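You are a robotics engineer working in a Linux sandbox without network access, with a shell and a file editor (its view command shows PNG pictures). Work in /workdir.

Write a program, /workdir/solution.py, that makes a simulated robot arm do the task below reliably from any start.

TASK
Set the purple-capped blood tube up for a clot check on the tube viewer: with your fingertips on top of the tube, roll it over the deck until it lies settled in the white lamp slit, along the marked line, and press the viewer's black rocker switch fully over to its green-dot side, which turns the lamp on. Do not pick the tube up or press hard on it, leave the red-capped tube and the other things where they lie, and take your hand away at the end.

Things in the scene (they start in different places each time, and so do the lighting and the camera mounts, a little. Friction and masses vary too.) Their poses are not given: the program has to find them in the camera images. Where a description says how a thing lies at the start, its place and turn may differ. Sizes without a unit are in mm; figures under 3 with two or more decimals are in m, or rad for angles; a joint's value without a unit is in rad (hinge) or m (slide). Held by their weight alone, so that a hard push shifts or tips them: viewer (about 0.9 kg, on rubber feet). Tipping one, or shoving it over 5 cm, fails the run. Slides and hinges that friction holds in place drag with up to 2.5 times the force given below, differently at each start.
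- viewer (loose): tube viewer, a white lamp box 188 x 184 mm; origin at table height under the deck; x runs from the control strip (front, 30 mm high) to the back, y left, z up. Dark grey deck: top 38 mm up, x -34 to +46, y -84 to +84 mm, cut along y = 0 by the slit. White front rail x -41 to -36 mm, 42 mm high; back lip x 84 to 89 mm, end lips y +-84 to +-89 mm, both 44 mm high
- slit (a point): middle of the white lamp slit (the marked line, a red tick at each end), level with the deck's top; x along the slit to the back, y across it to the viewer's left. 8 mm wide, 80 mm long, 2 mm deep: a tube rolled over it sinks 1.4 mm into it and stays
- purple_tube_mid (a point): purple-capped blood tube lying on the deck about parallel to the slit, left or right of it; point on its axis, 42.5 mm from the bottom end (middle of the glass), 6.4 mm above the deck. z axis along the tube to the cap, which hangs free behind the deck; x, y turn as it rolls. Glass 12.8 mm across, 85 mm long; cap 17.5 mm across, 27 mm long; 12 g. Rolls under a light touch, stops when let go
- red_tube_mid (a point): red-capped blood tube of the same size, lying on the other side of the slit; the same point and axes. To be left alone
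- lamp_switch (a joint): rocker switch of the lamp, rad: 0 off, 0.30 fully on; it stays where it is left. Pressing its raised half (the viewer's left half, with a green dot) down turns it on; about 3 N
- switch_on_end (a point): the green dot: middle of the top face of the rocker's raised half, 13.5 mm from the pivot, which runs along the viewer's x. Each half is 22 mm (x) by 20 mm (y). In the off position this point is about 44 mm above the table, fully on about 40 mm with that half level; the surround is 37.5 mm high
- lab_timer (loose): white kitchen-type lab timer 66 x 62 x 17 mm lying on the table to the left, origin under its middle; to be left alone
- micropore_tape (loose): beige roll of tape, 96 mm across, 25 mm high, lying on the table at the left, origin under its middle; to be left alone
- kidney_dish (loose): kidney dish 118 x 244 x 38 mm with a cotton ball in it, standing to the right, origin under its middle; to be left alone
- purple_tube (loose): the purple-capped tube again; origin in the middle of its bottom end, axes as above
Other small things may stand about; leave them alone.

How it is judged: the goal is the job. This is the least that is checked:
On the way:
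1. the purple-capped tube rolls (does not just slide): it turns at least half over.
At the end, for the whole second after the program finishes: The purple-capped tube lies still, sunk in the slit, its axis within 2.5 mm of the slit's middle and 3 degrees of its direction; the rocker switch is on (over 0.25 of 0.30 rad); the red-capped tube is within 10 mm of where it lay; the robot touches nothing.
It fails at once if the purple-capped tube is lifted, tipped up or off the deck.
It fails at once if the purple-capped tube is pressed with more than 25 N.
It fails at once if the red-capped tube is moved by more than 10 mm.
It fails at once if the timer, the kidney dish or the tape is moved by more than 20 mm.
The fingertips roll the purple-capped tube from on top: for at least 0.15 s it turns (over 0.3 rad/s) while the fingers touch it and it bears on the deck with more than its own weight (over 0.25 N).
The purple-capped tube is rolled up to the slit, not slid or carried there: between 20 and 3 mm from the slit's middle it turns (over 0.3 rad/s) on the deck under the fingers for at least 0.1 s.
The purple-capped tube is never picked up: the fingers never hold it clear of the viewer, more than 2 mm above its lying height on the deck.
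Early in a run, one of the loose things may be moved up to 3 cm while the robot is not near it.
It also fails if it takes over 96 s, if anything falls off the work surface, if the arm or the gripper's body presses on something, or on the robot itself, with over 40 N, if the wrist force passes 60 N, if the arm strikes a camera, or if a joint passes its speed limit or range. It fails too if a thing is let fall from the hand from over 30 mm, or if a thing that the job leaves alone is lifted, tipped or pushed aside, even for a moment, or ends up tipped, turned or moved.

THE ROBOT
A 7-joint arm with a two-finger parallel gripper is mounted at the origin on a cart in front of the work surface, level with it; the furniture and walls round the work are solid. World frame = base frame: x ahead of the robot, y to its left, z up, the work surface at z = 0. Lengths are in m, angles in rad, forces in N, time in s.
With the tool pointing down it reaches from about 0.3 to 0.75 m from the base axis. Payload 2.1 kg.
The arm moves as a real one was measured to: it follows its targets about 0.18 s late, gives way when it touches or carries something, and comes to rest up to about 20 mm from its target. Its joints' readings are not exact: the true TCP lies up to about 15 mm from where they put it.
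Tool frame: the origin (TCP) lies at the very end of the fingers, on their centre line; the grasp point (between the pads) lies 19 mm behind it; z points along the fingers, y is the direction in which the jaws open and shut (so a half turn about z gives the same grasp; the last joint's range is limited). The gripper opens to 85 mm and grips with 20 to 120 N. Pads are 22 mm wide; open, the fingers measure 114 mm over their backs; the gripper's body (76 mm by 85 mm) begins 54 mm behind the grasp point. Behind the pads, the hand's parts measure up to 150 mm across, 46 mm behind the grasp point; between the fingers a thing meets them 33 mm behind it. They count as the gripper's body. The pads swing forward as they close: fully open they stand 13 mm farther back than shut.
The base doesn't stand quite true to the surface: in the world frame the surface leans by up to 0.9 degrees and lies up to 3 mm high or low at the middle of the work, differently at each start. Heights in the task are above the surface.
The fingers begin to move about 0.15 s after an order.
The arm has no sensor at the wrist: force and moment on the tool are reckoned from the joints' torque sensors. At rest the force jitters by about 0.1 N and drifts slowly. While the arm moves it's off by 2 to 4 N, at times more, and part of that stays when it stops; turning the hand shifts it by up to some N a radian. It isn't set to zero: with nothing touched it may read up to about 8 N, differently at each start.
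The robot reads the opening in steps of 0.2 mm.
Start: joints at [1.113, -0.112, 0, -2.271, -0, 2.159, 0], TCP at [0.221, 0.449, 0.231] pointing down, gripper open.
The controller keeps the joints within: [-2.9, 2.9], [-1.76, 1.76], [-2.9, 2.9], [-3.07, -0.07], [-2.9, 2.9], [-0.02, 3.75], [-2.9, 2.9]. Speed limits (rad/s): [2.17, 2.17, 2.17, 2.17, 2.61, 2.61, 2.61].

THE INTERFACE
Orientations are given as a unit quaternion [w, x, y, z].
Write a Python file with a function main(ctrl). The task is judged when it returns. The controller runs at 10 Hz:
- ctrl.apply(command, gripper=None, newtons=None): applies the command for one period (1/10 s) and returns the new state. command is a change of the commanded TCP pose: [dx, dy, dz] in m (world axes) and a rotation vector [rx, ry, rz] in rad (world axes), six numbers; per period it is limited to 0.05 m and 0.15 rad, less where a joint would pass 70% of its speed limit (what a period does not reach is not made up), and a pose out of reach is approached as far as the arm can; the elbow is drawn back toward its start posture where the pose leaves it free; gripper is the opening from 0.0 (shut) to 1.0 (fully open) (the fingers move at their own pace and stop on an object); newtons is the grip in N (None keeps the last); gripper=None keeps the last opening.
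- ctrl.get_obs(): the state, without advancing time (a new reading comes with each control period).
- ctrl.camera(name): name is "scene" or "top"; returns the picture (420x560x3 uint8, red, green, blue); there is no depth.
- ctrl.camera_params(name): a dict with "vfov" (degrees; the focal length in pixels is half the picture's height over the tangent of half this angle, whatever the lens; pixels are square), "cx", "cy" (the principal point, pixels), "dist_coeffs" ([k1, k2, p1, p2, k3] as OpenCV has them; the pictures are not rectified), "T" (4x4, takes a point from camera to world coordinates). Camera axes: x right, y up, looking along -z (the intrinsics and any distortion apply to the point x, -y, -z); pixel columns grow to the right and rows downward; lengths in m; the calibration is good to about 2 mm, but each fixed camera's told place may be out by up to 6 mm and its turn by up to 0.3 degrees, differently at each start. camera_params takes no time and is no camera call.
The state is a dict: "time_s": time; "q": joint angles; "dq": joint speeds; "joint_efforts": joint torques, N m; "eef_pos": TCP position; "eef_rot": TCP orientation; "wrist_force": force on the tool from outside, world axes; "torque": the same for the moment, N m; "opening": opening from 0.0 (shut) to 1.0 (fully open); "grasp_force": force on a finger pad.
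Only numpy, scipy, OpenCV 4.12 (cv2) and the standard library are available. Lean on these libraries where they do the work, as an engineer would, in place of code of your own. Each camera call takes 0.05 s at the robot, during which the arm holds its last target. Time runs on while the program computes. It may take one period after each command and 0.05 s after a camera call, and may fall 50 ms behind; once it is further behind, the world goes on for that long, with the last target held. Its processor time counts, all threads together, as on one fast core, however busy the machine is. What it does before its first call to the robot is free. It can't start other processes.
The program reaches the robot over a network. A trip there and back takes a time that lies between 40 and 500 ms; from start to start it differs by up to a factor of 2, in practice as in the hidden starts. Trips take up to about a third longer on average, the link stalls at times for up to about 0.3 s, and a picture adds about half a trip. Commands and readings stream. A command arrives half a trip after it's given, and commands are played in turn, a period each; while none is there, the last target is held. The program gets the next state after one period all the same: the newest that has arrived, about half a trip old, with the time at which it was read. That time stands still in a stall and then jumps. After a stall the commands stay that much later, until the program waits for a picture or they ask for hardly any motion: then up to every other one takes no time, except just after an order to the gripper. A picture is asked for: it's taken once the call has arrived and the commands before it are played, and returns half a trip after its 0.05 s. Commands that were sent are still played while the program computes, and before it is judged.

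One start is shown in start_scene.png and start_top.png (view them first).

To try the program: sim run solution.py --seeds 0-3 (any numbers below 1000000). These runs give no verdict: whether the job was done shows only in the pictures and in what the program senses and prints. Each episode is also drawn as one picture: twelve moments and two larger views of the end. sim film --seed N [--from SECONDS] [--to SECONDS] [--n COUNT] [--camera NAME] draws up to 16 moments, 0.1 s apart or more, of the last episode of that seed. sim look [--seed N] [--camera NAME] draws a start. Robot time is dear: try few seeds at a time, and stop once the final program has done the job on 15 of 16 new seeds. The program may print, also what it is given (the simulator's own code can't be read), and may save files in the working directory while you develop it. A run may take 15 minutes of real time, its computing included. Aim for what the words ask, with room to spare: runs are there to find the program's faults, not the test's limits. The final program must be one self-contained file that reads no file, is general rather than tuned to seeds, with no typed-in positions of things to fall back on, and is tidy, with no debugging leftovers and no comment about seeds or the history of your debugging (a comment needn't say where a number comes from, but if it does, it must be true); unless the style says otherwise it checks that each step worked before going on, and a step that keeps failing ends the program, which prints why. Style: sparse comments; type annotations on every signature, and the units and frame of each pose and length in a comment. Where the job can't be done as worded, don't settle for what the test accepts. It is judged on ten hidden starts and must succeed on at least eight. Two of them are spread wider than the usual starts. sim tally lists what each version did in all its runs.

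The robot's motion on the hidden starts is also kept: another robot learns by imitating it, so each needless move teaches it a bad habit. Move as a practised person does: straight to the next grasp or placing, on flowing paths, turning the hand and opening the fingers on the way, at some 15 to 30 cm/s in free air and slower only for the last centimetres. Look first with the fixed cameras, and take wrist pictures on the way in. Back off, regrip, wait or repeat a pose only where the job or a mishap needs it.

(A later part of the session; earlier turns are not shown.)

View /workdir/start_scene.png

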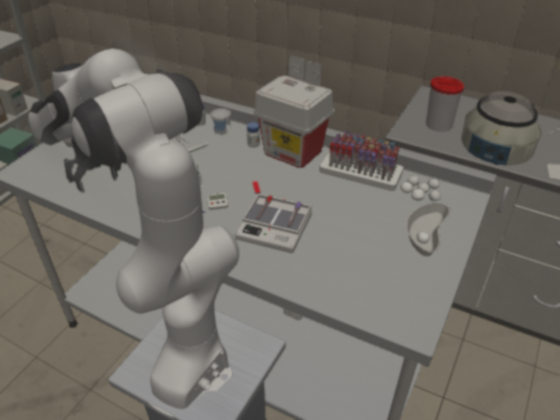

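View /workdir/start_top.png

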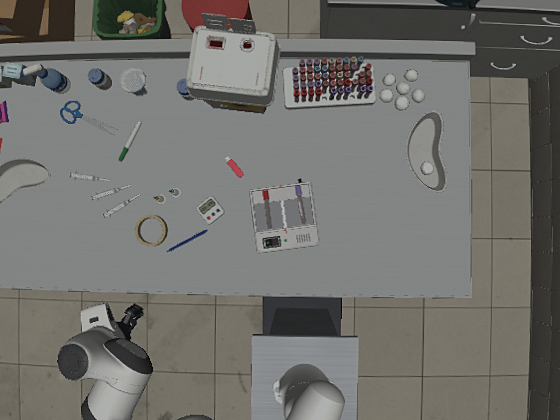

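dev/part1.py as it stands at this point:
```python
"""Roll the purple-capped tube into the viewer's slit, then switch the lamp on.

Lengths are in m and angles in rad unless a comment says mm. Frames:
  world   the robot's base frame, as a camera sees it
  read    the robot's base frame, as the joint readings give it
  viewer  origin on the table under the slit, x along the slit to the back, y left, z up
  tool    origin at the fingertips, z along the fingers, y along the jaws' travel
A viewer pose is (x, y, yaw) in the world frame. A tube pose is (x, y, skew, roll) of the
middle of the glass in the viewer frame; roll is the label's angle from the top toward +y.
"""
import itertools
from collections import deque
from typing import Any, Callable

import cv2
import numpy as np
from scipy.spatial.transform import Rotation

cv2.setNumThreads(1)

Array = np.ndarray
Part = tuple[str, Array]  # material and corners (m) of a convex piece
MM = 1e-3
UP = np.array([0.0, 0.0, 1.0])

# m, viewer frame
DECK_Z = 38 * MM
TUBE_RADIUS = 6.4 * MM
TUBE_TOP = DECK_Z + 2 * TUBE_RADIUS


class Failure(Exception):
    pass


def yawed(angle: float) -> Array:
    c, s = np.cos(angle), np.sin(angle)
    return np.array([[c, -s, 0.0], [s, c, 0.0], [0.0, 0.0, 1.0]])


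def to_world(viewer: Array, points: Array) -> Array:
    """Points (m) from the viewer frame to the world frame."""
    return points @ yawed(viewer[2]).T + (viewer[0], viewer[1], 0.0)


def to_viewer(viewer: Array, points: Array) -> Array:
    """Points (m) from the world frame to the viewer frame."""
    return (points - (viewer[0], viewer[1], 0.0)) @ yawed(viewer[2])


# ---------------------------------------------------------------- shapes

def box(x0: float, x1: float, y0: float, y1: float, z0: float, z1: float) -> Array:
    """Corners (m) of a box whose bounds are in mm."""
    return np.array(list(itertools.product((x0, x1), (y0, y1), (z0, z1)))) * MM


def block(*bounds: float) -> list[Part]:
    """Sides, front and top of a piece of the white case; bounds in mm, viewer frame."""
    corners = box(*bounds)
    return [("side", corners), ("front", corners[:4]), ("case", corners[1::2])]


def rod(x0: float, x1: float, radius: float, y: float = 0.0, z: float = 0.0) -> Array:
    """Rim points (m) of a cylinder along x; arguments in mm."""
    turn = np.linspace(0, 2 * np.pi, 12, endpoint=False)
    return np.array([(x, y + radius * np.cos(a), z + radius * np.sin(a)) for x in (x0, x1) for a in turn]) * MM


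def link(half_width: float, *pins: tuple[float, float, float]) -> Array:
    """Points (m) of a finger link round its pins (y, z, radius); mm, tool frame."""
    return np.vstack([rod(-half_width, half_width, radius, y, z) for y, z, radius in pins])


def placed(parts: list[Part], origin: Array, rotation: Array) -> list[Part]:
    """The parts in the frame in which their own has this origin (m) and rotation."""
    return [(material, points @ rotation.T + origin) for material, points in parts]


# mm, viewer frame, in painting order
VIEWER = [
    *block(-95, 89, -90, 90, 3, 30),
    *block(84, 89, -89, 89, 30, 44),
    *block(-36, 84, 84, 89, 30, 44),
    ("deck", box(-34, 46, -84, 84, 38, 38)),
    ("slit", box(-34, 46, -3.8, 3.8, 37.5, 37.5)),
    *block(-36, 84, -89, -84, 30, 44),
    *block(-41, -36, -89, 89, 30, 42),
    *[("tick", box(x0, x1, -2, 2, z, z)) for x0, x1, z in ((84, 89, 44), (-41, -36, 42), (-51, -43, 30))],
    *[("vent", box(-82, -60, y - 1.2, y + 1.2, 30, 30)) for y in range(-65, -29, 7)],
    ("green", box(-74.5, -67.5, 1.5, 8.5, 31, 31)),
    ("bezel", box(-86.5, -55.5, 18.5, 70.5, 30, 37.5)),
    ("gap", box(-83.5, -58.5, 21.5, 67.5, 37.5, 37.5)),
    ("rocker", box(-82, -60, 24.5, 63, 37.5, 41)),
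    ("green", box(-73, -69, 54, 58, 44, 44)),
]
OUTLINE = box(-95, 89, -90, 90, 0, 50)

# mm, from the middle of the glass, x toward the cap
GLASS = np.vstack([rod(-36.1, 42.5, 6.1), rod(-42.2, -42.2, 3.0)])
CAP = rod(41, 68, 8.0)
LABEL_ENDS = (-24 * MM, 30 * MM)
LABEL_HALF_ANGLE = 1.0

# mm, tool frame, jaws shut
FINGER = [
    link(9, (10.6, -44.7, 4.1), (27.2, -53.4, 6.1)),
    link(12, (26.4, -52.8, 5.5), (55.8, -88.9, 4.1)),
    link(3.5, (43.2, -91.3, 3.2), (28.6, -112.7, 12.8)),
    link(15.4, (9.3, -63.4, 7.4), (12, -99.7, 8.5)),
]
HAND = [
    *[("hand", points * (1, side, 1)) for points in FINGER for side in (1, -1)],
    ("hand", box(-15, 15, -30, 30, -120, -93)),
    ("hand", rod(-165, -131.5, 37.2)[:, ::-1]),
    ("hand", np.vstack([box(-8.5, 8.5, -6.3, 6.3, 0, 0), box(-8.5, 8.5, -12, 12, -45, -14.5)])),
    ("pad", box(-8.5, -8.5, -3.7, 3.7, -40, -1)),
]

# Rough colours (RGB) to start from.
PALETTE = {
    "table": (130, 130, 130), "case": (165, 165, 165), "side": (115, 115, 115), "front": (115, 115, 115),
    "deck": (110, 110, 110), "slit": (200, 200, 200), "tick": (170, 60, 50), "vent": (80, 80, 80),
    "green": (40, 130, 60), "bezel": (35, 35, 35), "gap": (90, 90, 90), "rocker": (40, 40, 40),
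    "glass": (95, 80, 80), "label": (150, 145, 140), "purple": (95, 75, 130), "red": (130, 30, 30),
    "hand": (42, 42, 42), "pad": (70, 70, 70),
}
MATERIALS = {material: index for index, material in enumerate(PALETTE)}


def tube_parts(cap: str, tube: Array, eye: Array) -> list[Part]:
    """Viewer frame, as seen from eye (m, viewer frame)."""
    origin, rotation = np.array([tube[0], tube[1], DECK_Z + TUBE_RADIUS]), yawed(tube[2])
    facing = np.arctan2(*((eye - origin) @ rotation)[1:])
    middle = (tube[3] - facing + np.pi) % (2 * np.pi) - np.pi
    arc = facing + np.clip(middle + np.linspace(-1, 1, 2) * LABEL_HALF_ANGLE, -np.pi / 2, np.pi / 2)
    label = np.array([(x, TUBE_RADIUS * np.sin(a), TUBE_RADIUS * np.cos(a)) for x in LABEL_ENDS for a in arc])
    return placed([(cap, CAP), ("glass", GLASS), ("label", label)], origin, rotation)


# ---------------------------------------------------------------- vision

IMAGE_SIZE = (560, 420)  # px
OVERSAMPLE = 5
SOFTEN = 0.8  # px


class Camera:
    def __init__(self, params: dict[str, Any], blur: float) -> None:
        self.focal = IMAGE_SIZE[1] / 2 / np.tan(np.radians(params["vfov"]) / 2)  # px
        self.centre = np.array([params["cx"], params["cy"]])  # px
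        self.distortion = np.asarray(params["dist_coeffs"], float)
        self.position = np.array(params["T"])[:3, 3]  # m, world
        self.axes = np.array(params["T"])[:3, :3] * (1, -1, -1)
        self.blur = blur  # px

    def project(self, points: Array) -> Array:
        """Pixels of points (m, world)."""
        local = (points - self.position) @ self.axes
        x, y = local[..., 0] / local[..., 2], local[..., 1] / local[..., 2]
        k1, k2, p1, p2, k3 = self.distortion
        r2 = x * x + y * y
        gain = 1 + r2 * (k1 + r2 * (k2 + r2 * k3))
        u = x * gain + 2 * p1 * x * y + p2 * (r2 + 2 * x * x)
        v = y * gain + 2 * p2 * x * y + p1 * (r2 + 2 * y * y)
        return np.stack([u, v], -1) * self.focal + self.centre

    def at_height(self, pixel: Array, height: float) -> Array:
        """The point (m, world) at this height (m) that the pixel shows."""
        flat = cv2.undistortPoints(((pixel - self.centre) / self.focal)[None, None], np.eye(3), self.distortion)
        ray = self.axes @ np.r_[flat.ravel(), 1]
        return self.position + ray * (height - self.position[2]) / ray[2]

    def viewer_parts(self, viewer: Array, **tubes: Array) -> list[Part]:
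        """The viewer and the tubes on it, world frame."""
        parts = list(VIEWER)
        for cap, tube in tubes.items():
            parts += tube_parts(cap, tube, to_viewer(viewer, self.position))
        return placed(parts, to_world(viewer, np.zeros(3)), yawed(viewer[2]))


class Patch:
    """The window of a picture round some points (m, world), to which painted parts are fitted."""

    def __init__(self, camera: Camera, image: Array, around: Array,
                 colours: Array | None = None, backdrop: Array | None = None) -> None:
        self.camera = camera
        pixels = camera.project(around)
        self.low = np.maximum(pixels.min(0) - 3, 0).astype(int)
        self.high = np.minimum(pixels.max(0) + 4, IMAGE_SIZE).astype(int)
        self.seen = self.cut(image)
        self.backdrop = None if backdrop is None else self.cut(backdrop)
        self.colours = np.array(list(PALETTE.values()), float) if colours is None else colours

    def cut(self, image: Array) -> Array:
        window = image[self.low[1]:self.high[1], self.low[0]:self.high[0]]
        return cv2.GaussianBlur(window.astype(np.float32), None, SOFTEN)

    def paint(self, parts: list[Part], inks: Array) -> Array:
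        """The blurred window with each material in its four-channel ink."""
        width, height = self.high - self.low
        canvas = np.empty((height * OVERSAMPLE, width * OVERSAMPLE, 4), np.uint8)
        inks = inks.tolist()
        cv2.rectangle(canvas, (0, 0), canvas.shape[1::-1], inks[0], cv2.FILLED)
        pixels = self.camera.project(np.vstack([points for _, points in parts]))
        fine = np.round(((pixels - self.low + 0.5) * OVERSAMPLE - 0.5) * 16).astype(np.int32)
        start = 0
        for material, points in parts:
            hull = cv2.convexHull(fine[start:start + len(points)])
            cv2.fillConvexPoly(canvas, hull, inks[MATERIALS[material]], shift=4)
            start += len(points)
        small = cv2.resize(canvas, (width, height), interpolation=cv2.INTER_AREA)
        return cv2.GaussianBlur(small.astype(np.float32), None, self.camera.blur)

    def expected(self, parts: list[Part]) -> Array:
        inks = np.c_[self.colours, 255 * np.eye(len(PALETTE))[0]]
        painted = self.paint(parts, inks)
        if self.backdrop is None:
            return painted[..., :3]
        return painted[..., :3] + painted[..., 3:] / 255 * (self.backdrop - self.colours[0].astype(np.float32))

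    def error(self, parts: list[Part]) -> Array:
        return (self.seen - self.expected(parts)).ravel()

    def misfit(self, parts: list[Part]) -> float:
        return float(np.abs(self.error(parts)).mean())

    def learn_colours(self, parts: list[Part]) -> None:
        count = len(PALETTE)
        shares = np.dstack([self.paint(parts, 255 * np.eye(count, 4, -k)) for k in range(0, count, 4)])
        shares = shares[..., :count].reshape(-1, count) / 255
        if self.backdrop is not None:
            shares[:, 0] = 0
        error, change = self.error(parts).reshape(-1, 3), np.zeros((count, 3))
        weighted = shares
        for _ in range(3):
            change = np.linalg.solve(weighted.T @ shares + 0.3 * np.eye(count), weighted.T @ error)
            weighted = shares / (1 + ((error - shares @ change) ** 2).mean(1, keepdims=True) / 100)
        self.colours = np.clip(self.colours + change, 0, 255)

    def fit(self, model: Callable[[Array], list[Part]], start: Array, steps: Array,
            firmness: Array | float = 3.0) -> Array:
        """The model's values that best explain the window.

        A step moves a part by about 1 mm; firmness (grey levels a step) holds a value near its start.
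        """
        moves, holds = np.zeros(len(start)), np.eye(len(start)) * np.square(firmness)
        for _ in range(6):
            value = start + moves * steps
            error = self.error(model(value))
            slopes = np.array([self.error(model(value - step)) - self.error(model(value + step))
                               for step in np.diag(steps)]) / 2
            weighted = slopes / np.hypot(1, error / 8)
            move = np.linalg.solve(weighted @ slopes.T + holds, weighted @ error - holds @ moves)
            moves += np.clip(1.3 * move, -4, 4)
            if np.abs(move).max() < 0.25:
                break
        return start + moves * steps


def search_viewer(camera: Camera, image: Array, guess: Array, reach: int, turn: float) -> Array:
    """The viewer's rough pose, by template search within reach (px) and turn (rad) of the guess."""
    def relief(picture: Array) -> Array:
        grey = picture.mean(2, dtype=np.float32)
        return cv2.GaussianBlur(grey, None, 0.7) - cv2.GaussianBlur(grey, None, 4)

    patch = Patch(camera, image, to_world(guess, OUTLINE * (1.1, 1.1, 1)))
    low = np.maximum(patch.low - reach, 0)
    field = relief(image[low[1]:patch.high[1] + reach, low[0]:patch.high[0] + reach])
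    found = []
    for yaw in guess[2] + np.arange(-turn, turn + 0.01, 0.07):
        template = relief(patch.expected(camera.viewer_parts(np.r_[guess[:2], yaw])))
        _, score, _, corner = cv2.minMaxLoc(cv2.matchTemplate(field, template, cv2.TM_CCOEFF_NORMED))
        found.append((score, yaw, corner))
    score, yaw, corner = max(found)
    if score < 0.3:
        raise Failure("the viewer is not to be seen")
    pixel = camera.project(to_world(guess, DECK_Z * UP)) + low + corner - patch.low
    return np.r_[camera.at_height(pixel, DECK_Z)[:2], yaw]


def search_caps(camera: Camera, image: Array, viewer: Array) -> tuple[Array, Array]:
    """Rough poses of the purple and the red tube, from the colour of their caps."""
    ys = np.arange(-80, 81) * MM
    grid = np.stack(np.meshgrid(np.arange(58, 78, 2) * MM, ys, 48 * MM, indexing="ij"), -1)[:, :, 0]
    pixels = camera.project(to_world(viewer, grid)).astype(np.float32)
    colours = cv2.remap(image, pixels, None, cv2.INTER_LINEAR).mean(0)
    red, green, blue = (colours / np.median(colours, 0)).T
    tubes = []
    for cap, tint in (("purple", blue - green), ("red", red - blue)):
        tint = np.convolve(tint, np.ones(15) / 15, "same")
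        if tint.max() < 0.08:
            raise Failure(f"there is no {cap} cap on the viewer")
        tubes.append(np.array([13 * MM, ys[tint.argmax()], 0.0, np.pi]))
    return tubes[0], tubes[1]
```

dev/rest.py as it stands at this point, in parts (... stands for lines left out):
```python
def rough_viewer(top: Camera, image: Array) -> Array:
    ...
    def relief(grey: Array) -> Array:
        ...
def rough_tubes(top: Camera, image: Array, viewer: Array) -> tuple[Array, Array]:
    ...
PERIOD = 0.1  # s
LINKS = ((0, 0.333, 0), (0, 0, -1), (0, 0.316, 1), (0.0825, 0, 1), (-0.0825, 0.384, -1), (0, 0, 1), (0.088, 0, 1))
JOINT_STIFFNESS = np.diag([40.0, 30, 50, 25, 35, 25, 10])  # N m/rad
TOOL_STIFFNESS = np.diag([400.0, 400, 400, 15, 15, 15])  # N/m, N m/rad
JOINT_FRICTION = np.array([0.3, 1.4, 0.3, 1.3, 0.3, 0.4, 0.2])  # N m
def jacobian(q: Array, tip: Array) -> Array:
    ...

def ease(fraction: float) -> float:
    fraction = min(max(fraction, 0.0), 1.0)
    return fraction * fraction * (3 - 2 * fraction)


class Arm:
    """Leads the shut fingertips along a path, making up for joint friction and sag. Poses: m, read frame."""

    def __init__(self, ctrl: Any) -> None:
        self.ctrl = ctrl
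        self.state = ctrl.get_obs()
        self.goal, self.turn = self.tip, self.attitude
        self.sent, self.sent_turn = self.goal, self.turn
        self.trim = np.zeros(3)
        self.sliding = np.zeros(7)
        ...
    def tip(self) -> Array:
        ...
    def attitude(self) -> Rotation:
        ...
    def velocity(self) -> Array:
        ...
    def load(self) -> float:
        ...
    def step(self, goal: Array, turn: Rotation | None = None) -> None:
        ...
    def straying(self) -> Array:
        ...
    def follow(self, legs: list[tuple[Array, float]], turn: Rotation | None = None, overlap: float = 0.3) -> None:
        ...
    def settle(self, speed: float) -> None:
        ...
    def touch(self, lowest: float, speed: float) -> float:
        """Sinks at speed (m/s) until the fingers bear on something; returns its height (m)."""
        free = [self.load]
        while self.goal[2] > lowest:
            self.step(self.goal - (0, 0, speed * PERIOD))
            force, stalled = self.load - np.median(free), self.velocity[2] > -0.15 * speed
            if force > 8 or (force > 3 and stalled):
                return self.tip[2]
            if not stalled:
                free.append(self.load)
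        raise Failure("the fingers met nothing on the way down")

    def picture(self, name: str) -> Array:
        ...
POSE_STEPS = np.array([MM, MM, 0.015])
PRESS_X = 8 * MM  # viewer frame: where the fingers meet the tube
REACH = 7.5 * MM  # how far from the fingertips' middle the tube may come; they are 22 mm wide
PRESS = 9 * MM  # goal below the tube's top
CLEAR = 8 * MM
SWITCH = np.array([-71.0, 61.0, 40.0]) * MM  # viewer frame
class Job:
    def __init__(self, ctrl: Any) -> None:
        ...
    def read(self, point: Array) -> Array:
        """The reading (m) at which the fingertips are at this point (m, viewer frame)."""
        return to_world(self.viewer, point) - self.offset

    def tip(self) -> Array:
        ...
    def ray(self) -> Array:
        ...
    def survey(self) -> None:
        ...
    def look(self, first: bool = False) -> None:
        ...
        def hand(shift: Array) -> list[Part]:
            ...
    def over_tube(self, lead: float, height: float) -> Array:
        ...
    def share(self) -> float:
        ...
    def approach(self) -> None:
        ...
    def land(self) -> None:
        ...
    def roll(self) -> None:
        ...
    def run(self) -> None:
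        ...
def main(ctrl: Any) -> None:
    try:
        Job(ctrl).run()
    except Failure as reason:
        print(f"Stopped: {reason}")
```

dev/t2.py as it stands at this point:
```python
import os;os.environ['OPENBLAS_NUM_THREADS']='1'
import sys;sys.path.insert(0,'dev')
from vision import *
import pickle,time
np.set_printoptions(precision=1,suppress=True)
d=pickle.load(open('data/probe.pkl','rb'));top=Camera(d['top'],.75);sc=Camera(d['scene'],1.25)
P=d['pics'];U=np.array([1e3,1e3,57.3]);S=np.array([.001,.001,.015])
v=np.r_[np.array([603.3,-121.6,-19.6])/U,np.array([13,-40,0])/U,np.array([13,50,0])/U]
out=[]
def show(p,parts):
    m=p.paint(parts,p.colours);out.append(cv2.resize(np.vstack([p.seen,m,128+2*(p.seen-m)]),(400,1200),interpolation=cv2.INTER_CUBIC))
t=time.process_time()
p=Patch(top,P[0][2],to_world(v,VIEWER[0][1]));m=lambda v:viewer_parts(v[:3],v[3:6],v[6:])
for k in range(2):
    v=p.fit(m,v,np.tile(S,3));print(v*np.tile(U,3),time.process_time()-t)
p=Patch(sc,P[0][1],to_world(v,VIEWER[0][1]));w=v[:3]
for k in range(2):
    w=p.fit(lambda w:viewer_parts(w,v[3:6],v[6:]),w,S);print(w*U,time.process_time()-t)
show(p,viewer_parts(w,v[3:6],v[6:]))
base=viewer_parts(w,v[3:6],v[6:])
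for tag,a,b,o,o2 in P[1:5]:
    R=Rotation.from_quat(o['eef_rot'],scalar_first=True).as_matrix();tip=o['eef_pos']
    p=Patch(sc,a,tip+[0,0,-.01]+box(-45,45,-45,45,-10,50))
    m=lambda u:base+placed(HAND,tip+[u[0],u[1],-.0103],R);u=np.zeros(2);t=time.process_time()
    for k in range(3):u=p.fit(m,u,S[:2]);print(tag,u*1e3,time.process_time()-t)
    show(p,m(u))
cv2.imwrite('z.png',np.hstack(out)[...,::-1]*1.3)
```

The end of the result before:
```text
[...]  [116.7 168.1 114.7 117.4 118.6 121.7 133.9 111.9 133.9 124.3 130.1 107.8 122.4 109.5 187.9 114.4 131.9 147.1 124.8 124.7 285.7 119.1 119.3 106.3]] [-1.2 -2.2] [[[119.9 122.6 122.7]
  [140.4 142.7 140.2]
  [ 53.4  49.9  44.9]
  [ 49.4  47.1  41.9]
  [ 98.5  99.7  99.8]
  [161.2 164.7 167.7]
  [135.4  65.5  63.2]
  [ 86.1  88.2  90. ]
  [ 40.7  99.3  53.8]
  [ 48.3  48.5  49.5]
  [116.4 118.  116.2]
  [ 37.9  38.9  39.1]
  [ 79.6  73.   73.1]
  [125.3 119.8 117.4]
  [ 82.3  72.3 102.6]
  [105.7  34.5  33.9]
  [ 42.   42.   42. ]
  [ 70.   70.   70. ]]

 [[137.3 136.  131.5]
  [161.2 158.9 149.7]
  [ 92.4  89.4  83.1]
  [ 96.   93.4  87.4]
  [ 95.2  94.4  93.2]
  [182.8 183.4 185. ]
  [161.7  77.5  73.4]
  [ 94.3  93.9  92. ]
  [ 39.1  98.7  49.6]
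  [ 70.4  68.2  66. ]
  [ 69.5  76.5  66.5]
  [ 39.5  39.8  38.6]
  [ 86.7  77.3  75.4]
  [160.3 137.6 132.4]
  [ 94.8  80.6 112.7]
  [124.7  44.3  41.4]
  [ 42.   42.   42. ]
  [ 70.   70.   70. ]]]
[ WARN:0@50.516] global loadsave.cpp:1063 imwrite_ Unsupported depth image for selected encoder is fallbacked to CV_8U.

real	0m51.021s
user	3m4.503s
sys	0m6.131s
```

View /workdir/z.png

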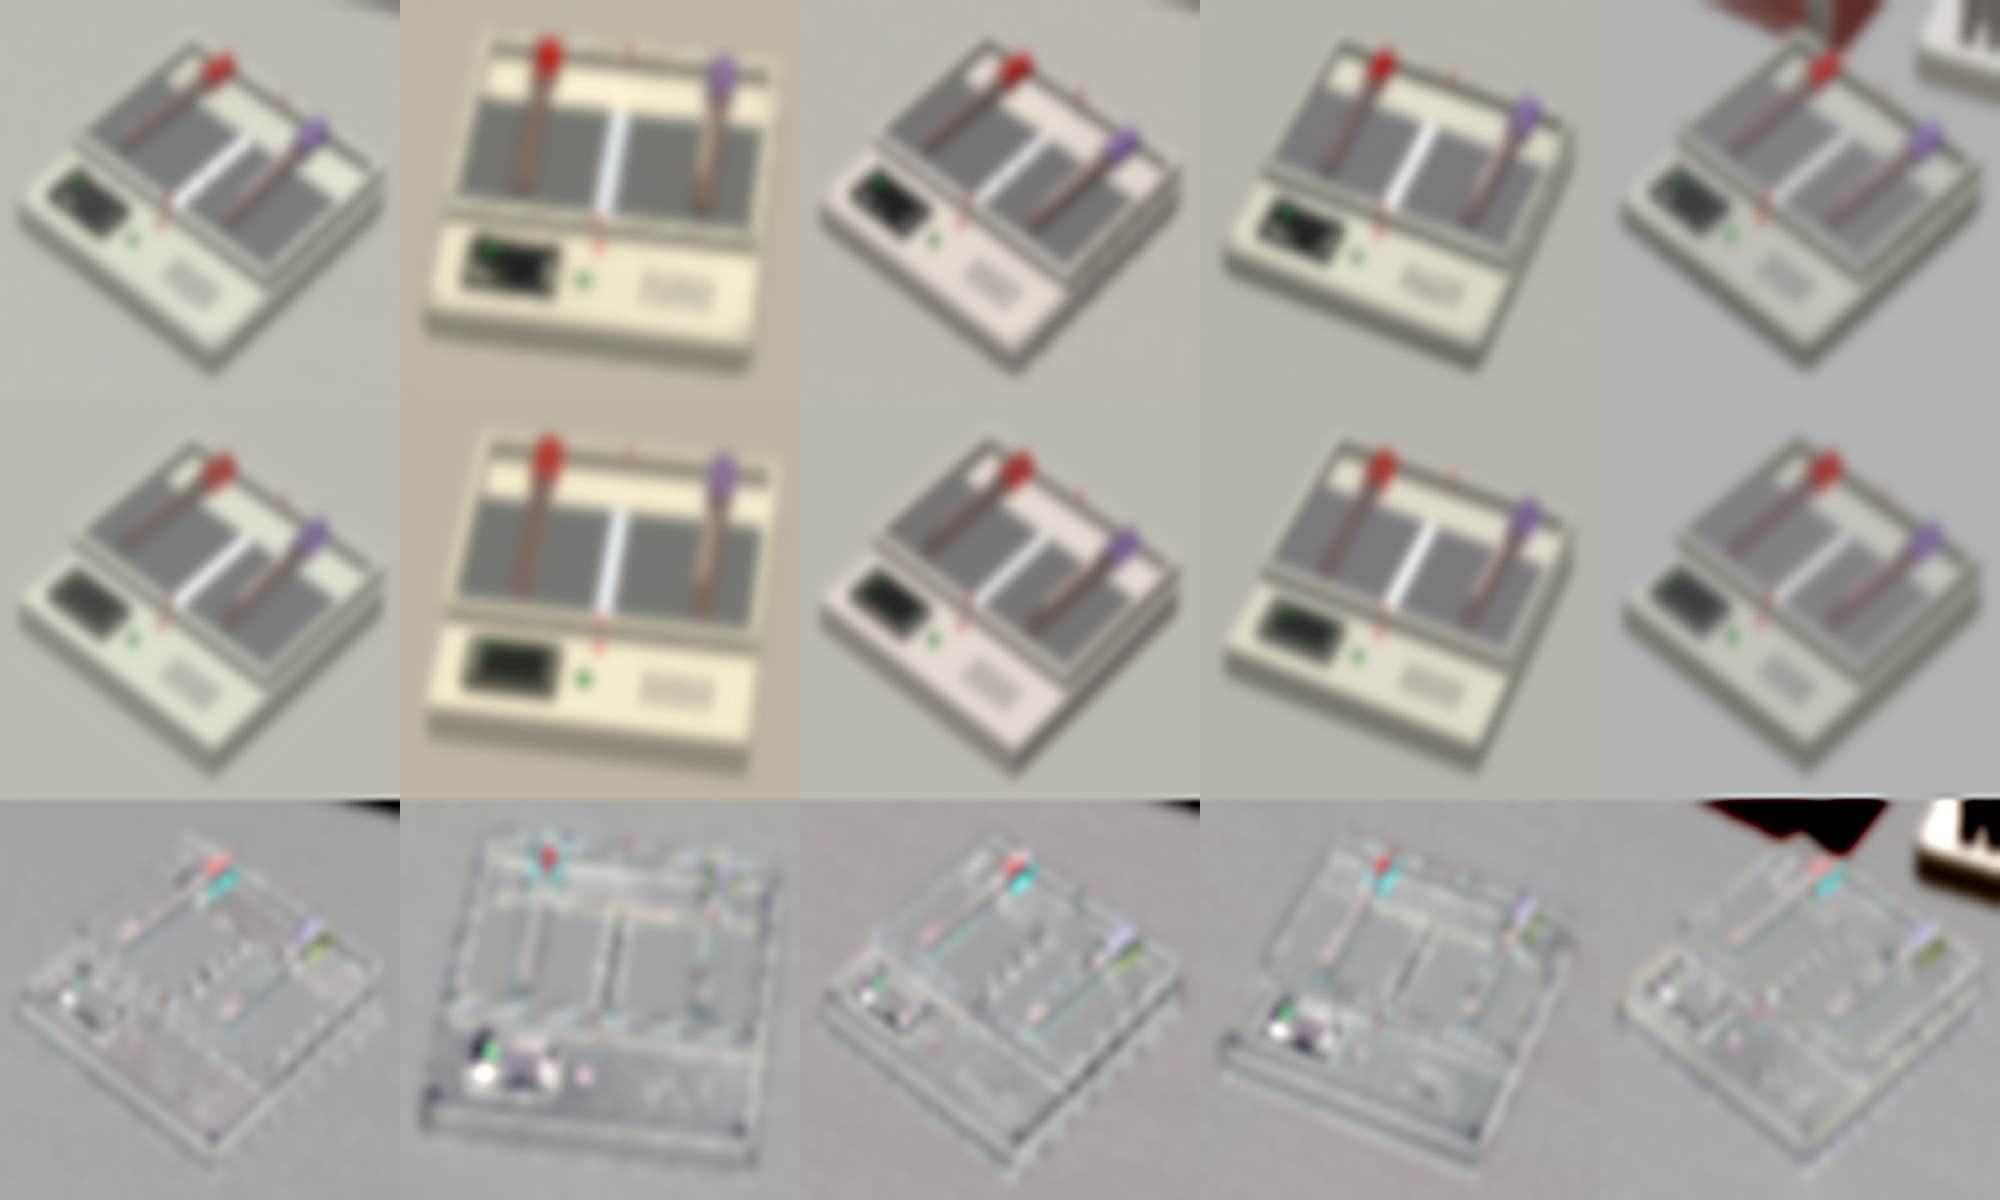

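```bash
cd /workdir; python3 - <<'E'
s=open('dev/part1.py').read()
for a,b in [("block(-95, 89, -90, 90, 3, 30)","block(-96, 90, -90, 90, 3.5, 26)"),("block(84, 89, -89, 89","block(85.4, 89, -89, 89"),("block(-36, 84, 84, 89","block(-36, 84, 85.4, 89"),
("-3.8, 3.8, 37.5, 37.5","-3.9, 3.9, 37.2, 37.2"),("block(-36, 84, -89, -84","block(-36, 84, -89, -85.4"),("block(-41, -36, -89","block(-41, -36.8, -89"),
("box(-86.5, -55.5, 18.5, 70.5, 30","box(-86.5, -56.4, 19.8, 71.2, 30"),("box(-83.5, -58.5, 21.5, 67.5","box(-83.4, -59.5, 22.9, 68.1"),("box(-82, -60, 24.5, 63, 37.5, 41)","box(-82, -60, 25.9, 63.5, 36.5, 37.5)"),
("rod(-36.1, 42.5, 6.1), rod(-42.2, -42.2, 3.0)","rod(-37.5, 42.5, 6.3), rod(-43.5, -43.5, 3.0)"),("rod(41, 68, 8.0)","rod(42.5, 69.5, 7.9, 0, 0.4)"),("(-24 * MM, 30 * MM)","(-22 * MM, 29 * MM)"),("ANGLE = 1.0","ANGLE = 0.9"),
("    origin, rotation = np.array([tube[0], tube[1], DECK_Z + TUBE_RADIUS]), yawed(tube[2])\n","    overhang = max(SLIT_HALF_WIDTH - abs(tube[1]), 0.0)\n    origin = np.array([tube[0], tube[1], DECK_Z + np.sqrt(TUBE_RADIUS ** 2 - overhang ** 2)])\n    rotation = yawed(tube[2])\n"),
("TUBE_RADIUS = 6.4","SLIT_HALF_WIDTH = 4 * MM\nTUBE_RADIUS = 6.4"),
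("middle + np.linspace(-1, 1, 2) * LABEL_HALF_ANGLE","middle + np.linspace(-1, 1, 4) * LABEL_HALF_ANGLE"),
("13 * MM, ys[tint.argmax()], 0.0, np.pi","12 * MM, ys[tint.argmax()], 0.0, np.pi"),
("def search_viewer(camera: Camera, image: Array, guess: Array, reach: int, turn: float)","def search_viewer(camera: Camera, image: Array, guess: Array, reach: int, turn: float,\n                  colours: Array | None = None)"),
("OUTLINE * (1.1, 1.1, 1)))","OUTLINE * (1.1, 1.1, 1)), colours)"),
]:
    assert a in s,a
    s=s.replace(a,b)
open('dev/part1.py','w').write(s)
E
cat > dev/part2.py <<'E'


# ---------------------------------------------------------------- motion

PERIOD = 0.1  # s
# Modified DH rows: a (m), d (m), sine of the twist.
LINKS = ((0, 0.333, 0), (0, 0, -1), (0, 0.316, 1), (0.0825, 0, 1), (-0.0825, 0.384, -1), (0, 0, 1), (0.088, 0, 1))
FLANGE = np.array([0.0, 0.0, -0.173])  # m, tool frame
JOINT_STIFFNESS = np.diag([40.0, 30, 50, 25, 35, 25, 10])  # N m/rad
FLANGE_STIFFNESS = np.diag([400.0, 400, 400, 15, 15, 15])  # N/m, N m/rad
JOINT_FRICTION = np.array([0.9, 1.12, 0.62, 1.0, 0.65, 0.51, 0.5])  # N m
JOINT_SAG = np.array([0.4, 1.8, 0.0, -1.0, 0.35, -0.15, -0.05])  # N m
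ELBOW_RETURN = 0.085  # share a period
PUSH_RATE = 550.0  # N for each m that the goal lies below the floor


def jacobian(q: Array, point: Array) -> Array:
    """Maps joint speeds to the twist of a point of the hand (m, read frame)."""
    frame, axes, origins = np.eye(4), [], []
    for (a, d, sin_twist), angle in zip(LINKS, q):
        cos_twist, c, s = 1 - abs(sin_twist), np.cos(angle), np.sin(angle)
        frame = frame @ [[c, -s, 0, a],
                         [s * cos_twist, c * cos_twist, -sin_twist, -sin_twist * d],
                         [s * sin_twist, c * sin_twist, cos_twist, cos_twist * d],
                         [0, 0, 0, 1]]
        axes.append(frame[:3, 2])
        origins.append(frame[:3, 3])
    return np.hstack([np.cross(axes, point - np.array(origins)), axes]).T


def ease(fraction: Array) -> Array:
    fraction = np.clip(fraction, 0, 1)
    return fraction * fraction * (3 - 2 * fraction)


class Arm:
    """Leads the shut fingertips along a path, making up for joint friction and sag.

    Positions are in m, read frame. A goal below `floor` presses on whatever lies at that height.
    """

    def __init__(self, ctrl: Any) -> None:
        self.ctrl = ctrl
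        self.state = ctrl.get_obs()
        self.goal, self.turn = self.tip, self.attitude
        self.sent, self.sent_turn = self.goal, self.turn
        self.goals = deque([self.goal] * 8, maxlen=8)
        self.floor = -np.inf
        self.trim = np.zeros(3)
        self.sliding = np.zeros(7)  # which way each joint's friction is loaded, -1 to 1

    @property
    def tip(self) -> Array:
        return np.array(self.state["eef_pos"])

    @property
    def attitude(self) -> Rotation:
        return Rotation.from_quat(self.state["eef_rot"], scalar_first=True)

    @property
    def velocity(self) -> Array:
        return jacobian(self.state["q"], self.tip)[:3] @ self.state["dq"]

    @property
    def force(self) -> Array:
        return np.array(self.state["wrist_force"])

    def above_floor(self, points: Array) -> Array:
        return np.maximum(points, (-np.inf, -np.inf, self.floor))

    def straying(self) -> Array:
        """From the tip to the stretch of path it should be on, whatever the lag."""
        due = np.array(self.goals)[:-2]
        if np.ptp(due, axis=0).max() > 0.04:
            return np.zeros(3)
        free = due[:, 2].min() > self.floor
        due = self.above_floor(due)
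        gaps = np.linspace(due[:-1], due[1:], 6).reshape(-1, 3) - self.tip
        return gaps[np.linalg.norm(gaps, axis=1).argmin()].clip(-3 * MM, 3 * MM) * (1, 1, free)

    def step(self, goal: Array, turn: Rotation | None = None) -> None:
        turn = self.turn if turn is None else turn
        q, place, stray = self.state["q"], self.above_floor(goal), self.straying()
        at_tip, at_flange = jacobian(q, self.tip), jacobian(q, self.tip + self.attitude.apply(FLANGE))
        inverse = np.linalg.pinv(at_tip)
        twist = np.r_[place - self.above_floor(self.goal) + 0.1 * stray, (turn * self.turn.inv()).as_rotvec()]
        elbow_drift = -ELBOW_RETURN * q[2] * (np.eye(7) - inverse @ at_tip)[2]
        self.sliding = np.clip(self.sliding + (inverse @ twist + elbow_drift) / 0.002, -1, 1)
        torque = JOINT_FRICTION * self.sliding - JOINT_SAG + at_tip[2] * PUSH_RATE * (goal[2] - place[2])
        lead = at_tip @ np.linalg.solve(JOINT_STIFFNESS + at_flange.T @ FLANGE_STIFFNESS @ at_flange, torque)
        self.trim = np.clip(self.trim + 0.05 * stray, -0.02, 0.02)
        target, target_turn = place + lead[:3] + self.trim, Rotation.from_rotvec(lead[3:]) * turn
        command = np.r_[target - self.sent, (target_turn * self.sent_turn.inv()).as_rotvec()]
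        self.state = self.ctrl.apply(command, gripper=0.0, newtons=20)
        self.goal, self.turn, self.sent, self.sent_turn = goal, turn, target, target_turn
        self.goals.append(goal)

    def follow(self, legs: list[tuple[Array, float]], turn: Rotation | None = None, overlap: float = 0.3,
               stop: Callable[[], bool] = lambda: False) -> bool:
        """Flows through the legs (end point, seconds), each begun overlap seconds early. False if stopped."""
        start, start_turn = self.goal, self.turn
        swing = np.zeros(3) if turn is None else (turn * start_turn.inv()).as_rotvec()
        shifts = np.diff([start, *(point for point, _ in legs)], axis=0)
        spans = np.array([seconds for _, seconds in legs])
        begins = np.r_[0, np.cumsum(spans - overlap)[:-1]]
        total = (begins + spans).max()
        for now in np.arange(PERIOD, total + 0.99 * PERIOD, PERIOD):
            self.step(start + ease((now - begins) / spans) @ shifts,
                      Rotation.from_rotvec(swing * ease(now / total)) * start_turn)
            if stop():
                return False
        return True

    def hold(self, done: Callable[[], bool], seconds: float = 1.5) -> bool:
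        for _ in range(round(seconds / PERIOD)):
            if done():
                return True
            self.step(self.goal)
        return done()

    def touch(self, depth: float, speed: float) -> None:
        """Sinks at speed (m/s), by depth (m) at most, until the fingers bear on something: the new floor."""
        self.floor, lowest, free = -np.inf, self.goal[2] - depth, [self.force[2]]
        while self.goal[2] > lowest:
            self.step(self.goal - speed * PERIOD * UP)
            load, stalled = self.force[2] - np.median(free), self.velocity[2] > -0.15 * speed
            if load > 8 or (load > 3 and stalled):
                self.floor = self.tip[2]
                return
            if not stalled:
                free.append(self.force[2])
        raise Failure("the fingers met nothing on the way down")

    def picture(self, name: str) -> Array:
        image = self.ctrl.camera(name)
        self.state = self.ctrl.get_obs()
        return image


# ---------------------------------------------------------------- the job

VIEWER_STEPS = np.array([MM, MM, 0.015])
TUBE_STEPS = np.array([MM, MM, 0.015, 0.3])
# m, viewer frame
PRESS_X = 10 * MM  # where the fingers meet the tube
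SWITCH = np.array([-71.0, 61.0, 40.0]) * MM  # on the rocker's green-dot half when it is fully on
# m
REACH = 6.5 * MM  # how far the tube may lie from the middle of the 22 mm wide fingertips
PRESS = 10 * MM  # depth of the goal below the tube's top, for about 5 N
CLEAR = 8 * MM  # height of the fingertips over the tube between strokes
MAX_STROKES = 10


class Job:
    def __init__(self, ctrl: Any) -> None:
        self.arm = Arm(ctrl)
        self.top = Camera(ctrl.camera_params("top"), 0.78)
        self.scene = Camera(ctrl.camera_params("scene"), 1.22)
        self.offset = np.zeros(3)  # m, the fingertips in the world frame less their reading
        self.touched = False  # whether the offset's height is known from a touch
        self.survey(self.arm.picture("top"), self.arm.picture("scene"))

    def read(self, point: Array) -> Array:
        """The reading (m) at which the fingertips are at this point (m, viewer frame)."""
        return to_world(self.viewer, point) - self.offset

    def tip(self) -> Array:
        """m, viewer frame."""
        return to_viewer(self.viewer, self.arm.tip + self.offset)

    def sight_line(self) -> Array:
        """Unit vector from the scene camera to the fingertips, world frame."""
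        ray = self.arm.tip + self.offset - self.scene.position
        return ray / np.linalg.norm(ray)

    def survey(self, above: Array, aside: Array) -> None:
        """Finds the viewer and the tubes, and learns how the scene camera sees them."""
        middle = self.top.at_height(self.top.centre, DECK_Z)
        viewer = search_viewer(self.top, above, np.r_[middle[:2], 0.0], 150, 0.98)
        value = np.r_[viewer, *search_caps(self.top, above, viewer)]

        def model(v: Array) -> list[Part]:
            return self.top.viewer_parts(v[:3], purple=v[3:7], red=v[7:])

        patch = Patch(self.top, above, to_world(viewer, OUTLINE))
        patch.learn_colours(model(value))
        value = min((np.r_[value[:6], roll, value[7:]] for roll in np.arange(-3, 3.1, 0.5)),
                    key=lambda v: patch.misfit(model(v)))
        for _ in range(2):
            patch.learn_colours(model(value))
            value = patch.fit(model, value, np.r_[VIEWER_STEPS, TUBE_STEPS, TUBE_STEPS])
        self.purple, self.red = value[3:7], value[7:]

        self.viewer = search_viewer(self.scene, aside, value[:3], 18, 0.14)
        patch = Patch(self.scene, aside, to_world(self.viewer, OUTLINE))
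        for _ in range(2):
            patch.learn_colours(self.scenery(self.viewer, self.purple))
            self.viewer = patch.fit(lambda v: self.scenery(v, self.purple), self.viewer, VIEWER_STEPS)
        self.colours, self.backdrop = patch.colours, aside.copy()
        outline = self.scene.project(to_world(self.viewer, OUTLINE * (1.08, 1.08, 1)))
        cv2.fillConvexPoly(self.backdrop, cv2.convexHull(outline.round().astype(np.int32)), self.colours[0].tolist())

    def scenery(self, viewer: Array, purple: Array) -> list[Part]:
        return self.scene.viewer_parts(viewer, red=self.red, purple=purple)

    def locate(self, image: Array, afresh: bool) -> None:
        """Updates viewer, tube and fingertips from a scene picture; afresh, it first searches for each."""
        tip, attitude, ray = self.arm.tip + self.offset, self.arm.attitude.as_matrix(), self.sight_line()
        across = np.cross(ray, UP) / np.hypot(*ray[:2])
        plane = np.array([across, np.cross(across, UP if self.touched else ray)])
        if afresh:
            self.viewer = search_viewer(self.scene, image, self.viewer, 16, 0.21, self.colours)

        def model(v: Array) -> list[Part]:
            return self.scenery(v[:3], v[3:7]) + placed(HAND, tip + v[7:] @ plane, attitude)

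        def best_of(changes: list[Array]) -> Array:
            return min((value + change for change in changes), key=lambda v: patch.misfit(model(v)))

        around = np.vstack([to_world(self.viewer, OUTLINE), tip + box(-40, 40, -40, 40, 0, 35)])
        patch = Patch(self.scene, image, around, self.colours, self.backdrop)
        value, steps = np.r_[self.viewer, self.purple, 0, 0], np.r_[VIEWER_STEPS, TUBE_STEPS, MM, MM]
        if afresh:
            value = best_of([np.r_[np.zeros(7), shift] * MM for shift in itertools.product(range(-16, 17, 8), repeat=2)])
            value = patch.fit(model, value, steps, np.r_[3, 3, 3, 300, 300, 300, 300, 3, 3])
        rolled = np.array([0, 0, 0, 0, 1, 0, 1 / TUBE_RADIUS, 0, 0])
        value = best_of([rolled * shift * MM for shift in (range(-33, 34, 3) if afresh else range(-9, 10, 3))])
        value = patch.fit(model, value, steps, np.r_[10, 10, 10, 15, 5, 15, 15, 3, 3])
        patch.learn_colours(model(value))
        value = patch.fit(model, value, steps, np.r_[10, 10, 10, 15, 5, 15, 15, 3, 3])
        self.viewer, self.purple, self.colours = value[:3], value[3:7], patch.colours
        self.offset = self.offset + value[7:] @ plane

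    def look(self, afresh: bool = False) -> None:
        self.arm.hold(lambda: np.linalg.norm(self.arm.velocity) < 0.025)
        self.locate(self.arm.picture("scene"), afresh)

    def tube_y(self) -> float:
        """m, viewer frame: the tube's axis where the fingers meet it."""
        return self.purple[1] + self.purple[2] * (PRESS_X - self.purple[0])

    def over_tube(self, height: float) -> Array:
        """The reading (m) height above the tube's top from which the next stroke starts."""
        y = self.tube_y()
        lead = abs(y) / max(np.ceil(abs(y) / (2 * REACH)), 1) / 2 if self.touched else 2 * MM
        return self.read(np.array([PRESS_X, y + np.sign(y) * lead, TUBE_TOP + height]))

    def approach(self) -> None:
        hover = self.over_tube(42 * MM)
        down = Rotation.from_euler("xz", [np.pi, self.viewer[2] + np.pi / 2])
        self.arm.follow([(hover, 0.4 + np.linalg.norm(hover - self.arm.goal) / 0.24)], down)
        self.look(afresh=True)

    def dropped(self) -> bool:
        return self.tip()[2] < TUBE_TOP - 3.5 * MM

    def land(self) -> bool:
        """Sets the fingertips on top of the tube."""
        arm = self.arm
        down = Rotation.from_euler("xz", [np.pi, self.viewer[2] + np.pi / 2])
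        if not self.touched:
            near = self.over_tube(18 * MM)
            arm.follow([(near, 0.4 + np.linalg.norm(near - arm.goal) / 0.08)], down)
            arm.touch(0.055, 0.018)
            ray = self.sight_line()
            self.offset = self.offset + ray / ray[2] * (TUBE_TOP - self.tip()[2])
            self.touched = True
            return True
        above = self.over_tube(CLEAR)
        arm.floor = above[2] - CLEAR
        arm.follow([(above, 0.2 + np.linalg.norm(above - arm.goal) / 0.02), (self.over_tube(-PRESS), 0.8)], down)
        resting = arm.hold(lambda: arm.tip[2] < arm.floor + 2 * MM and arm.velocity[2] > -0.008)
        return resting and not self.dropped()

    def roll(self) -> bool:
        """Rolls the tube toward the slit as far as the fingertips reach; they travel twice as far."""
        arm, start, y = self.arm, self.tip(), self.tube_y()
        way = -np.sign(y)
        travel = way * np.clip(way * (y - start[1]) + REACH, 0, abs(y))
        if abs(y + travel) < 1.5 * MM:
            travel = -y
        end = self.read(np.array([start[0] - travel * self.purple[2], start[1] + 2 * travel, TUBE_TOP - PRESS]))
        drag = arm.force[:2]
        done = arm.follow([(end, 0.4 + 2 * abs(travel) / 0.04)],
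                          stop=lambda: self.dropped() or np.linalg.norm(arm.force[:2] - drag) > 7)
        self.purple = self.purple + travel * np.array([0, 1, 0, 1 / TUBE_RADIUS])
        print("roll", done, np.round(start * 1e3, 1), round(y * 1e3, 1), round(travel * 1e3, 1), round(arm.state["time_s"], 1))
        return done

    def seated(self) -> bool:
        return abs(self.purple[1]) < 2 * MM and abs(self.purple[2]) < np.radians(2.5)

    def lift_to(self, point: Array) -> None:
        """Rises clear of the tube, then flows on to the point (m, read frame)."""
        clear = np.r_[self.arm.goal[:2], self.read(TUBE_TOP * UP)[2] + CLEAR]
        self.arm.follow([(clear, 0.6), (point, 0.55 + np.linalg.norm(point - clear) / 0.2)], overlap=0.15)

    def roll_into_slit(self) -> None:
        for _ in range(MAX_STROKES):
            worked = self.land() and self.roll()
            if worked and abs(self.tube_y()) < MM:
                self.arm.hold(lambda: np.linalg.norm(self.arm.velocity) < 0.02)
                self.lift_to(self.read(SWITCH + 26 * MM * UP))
                self.look()
                print("end", self.purple * (1e3, 1e3, 57.3, 57.3))
                return
            self.lift_to(self.over_tube(CLEAR))
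            self.look(afresh=not worked)
            print("look", np.round(self.purple * (1e3, 1e3, 57.3, 57.3), 1), np.round(self.offset * 1e3, 1), np.round(self.viewer * (1e3, 1e3, 57.3), 1))
            if not worked:
                raise Failure("dev")
        raise Failure("the tube does not settle in the slit")

    def switch_on(self) -> None:
        arm = self.arm
        on = self.read(SWITCH)
        arm.floor = on[2]
        arm.follow([(on + 12 * MM * UP, 0.5), (on - 20 * MM * UP, 1.0)])
        arm.hold(lambda: False, 0.8)
        print("switch", self.tip(), arm.force)

    def withdraw(self) -> None:
        self.arm.follow([(self.read(SWITCH + 0.05 * UP), 0.8), (self.read(SWITCH + (-0.1, 0.12, 0.13)), 1.2)], overlap=0.4)

    def run(self) -> None:
        print("start", np.round(self.purple * (1e3, 1e3, 57.3, 57.3), 1), np.round(self.viewer * (1e3, 1e3, 57.3), 1))
        self.approach()
        print("look", np.round(self.purple * (1e3, 1e3, 57.3, 57.3), 1), np.round(self.offset * 1e3, 1), np.round(self.viewer * (1e3, 1e3, 57.3), 1))
        self.roll_into_slit()
        self.switch_on()
        self.withdraw()
        self.arm.hold(lambda: False, 0.5)
        self.arm.picture("scene")


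def main(ctrl: Any) -> None:
    try:
        Job(ctrl).run()
    except Failure as reason:
        print(f"Stopped: {reason}")
E
cat dev/part1.py dev/part2.py > solution.py
cat > dev/t7.py <<'E'
import os;os.environ['OPENBLAS_NUM_THREADS']='1'
import sys;sys.path.insert(0,'.')
from solution import *
import pickle,time
np.set_printoptions(precision=1,suppress=True,linewidth=200)
d=pickle.load(open('data/r_a_7.pkl','rb'));P=[e for e in d['ev'] if e[0]=='c']
class C:
    def get_obs(s):return P[0][2]
    def camera_params(s,n):return d[n]
    def camera(s,n):return P[0][3] if n=='top' else cv2.imread('data/look_scene_7.png')[...,::-1].copy()
t=time.process_time();j=Job(C());U=np.array([1e3,1e3,57.3,57.3]);print(j.viewer*U[:3],j.purple*U,time.process_time()-t)
for k in(1,2):
    j.arm.state=P[k][2];t=time.process_time();j.locate(P[k][3],k==1)
    if k==1:r=j.sight_line();j.offset+=r/r[2]*(-.0119-j.offset[2]);j.touched=True;j.purple+=.0074*np.array([0,1,0,1/.0064])
    print(j.viewer*U[:3],j.purple*U,j.offset*1e3,j.tip()*1e3,time.process_time()-t)
E
python3 dev/t7.py
```

```text
[618.9 175.1 -11.6] [ 14.3 -46.7   2.6  56.5] 0.46880486199999993
[618.7 174.9 -11.7] [ 13.9 -40.2   3.5 133.5] [ -5.3   2.9 -11.9] [  4.6 -42.3  77.9] 0.3847658890000001
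[618.7 174.9 -11.6] [ 15.3 -39.2   2.9 145.5] [ -3.5   3.4 -11.9] [  1.8 -53.9  59.7] 0.22113854899999996
```

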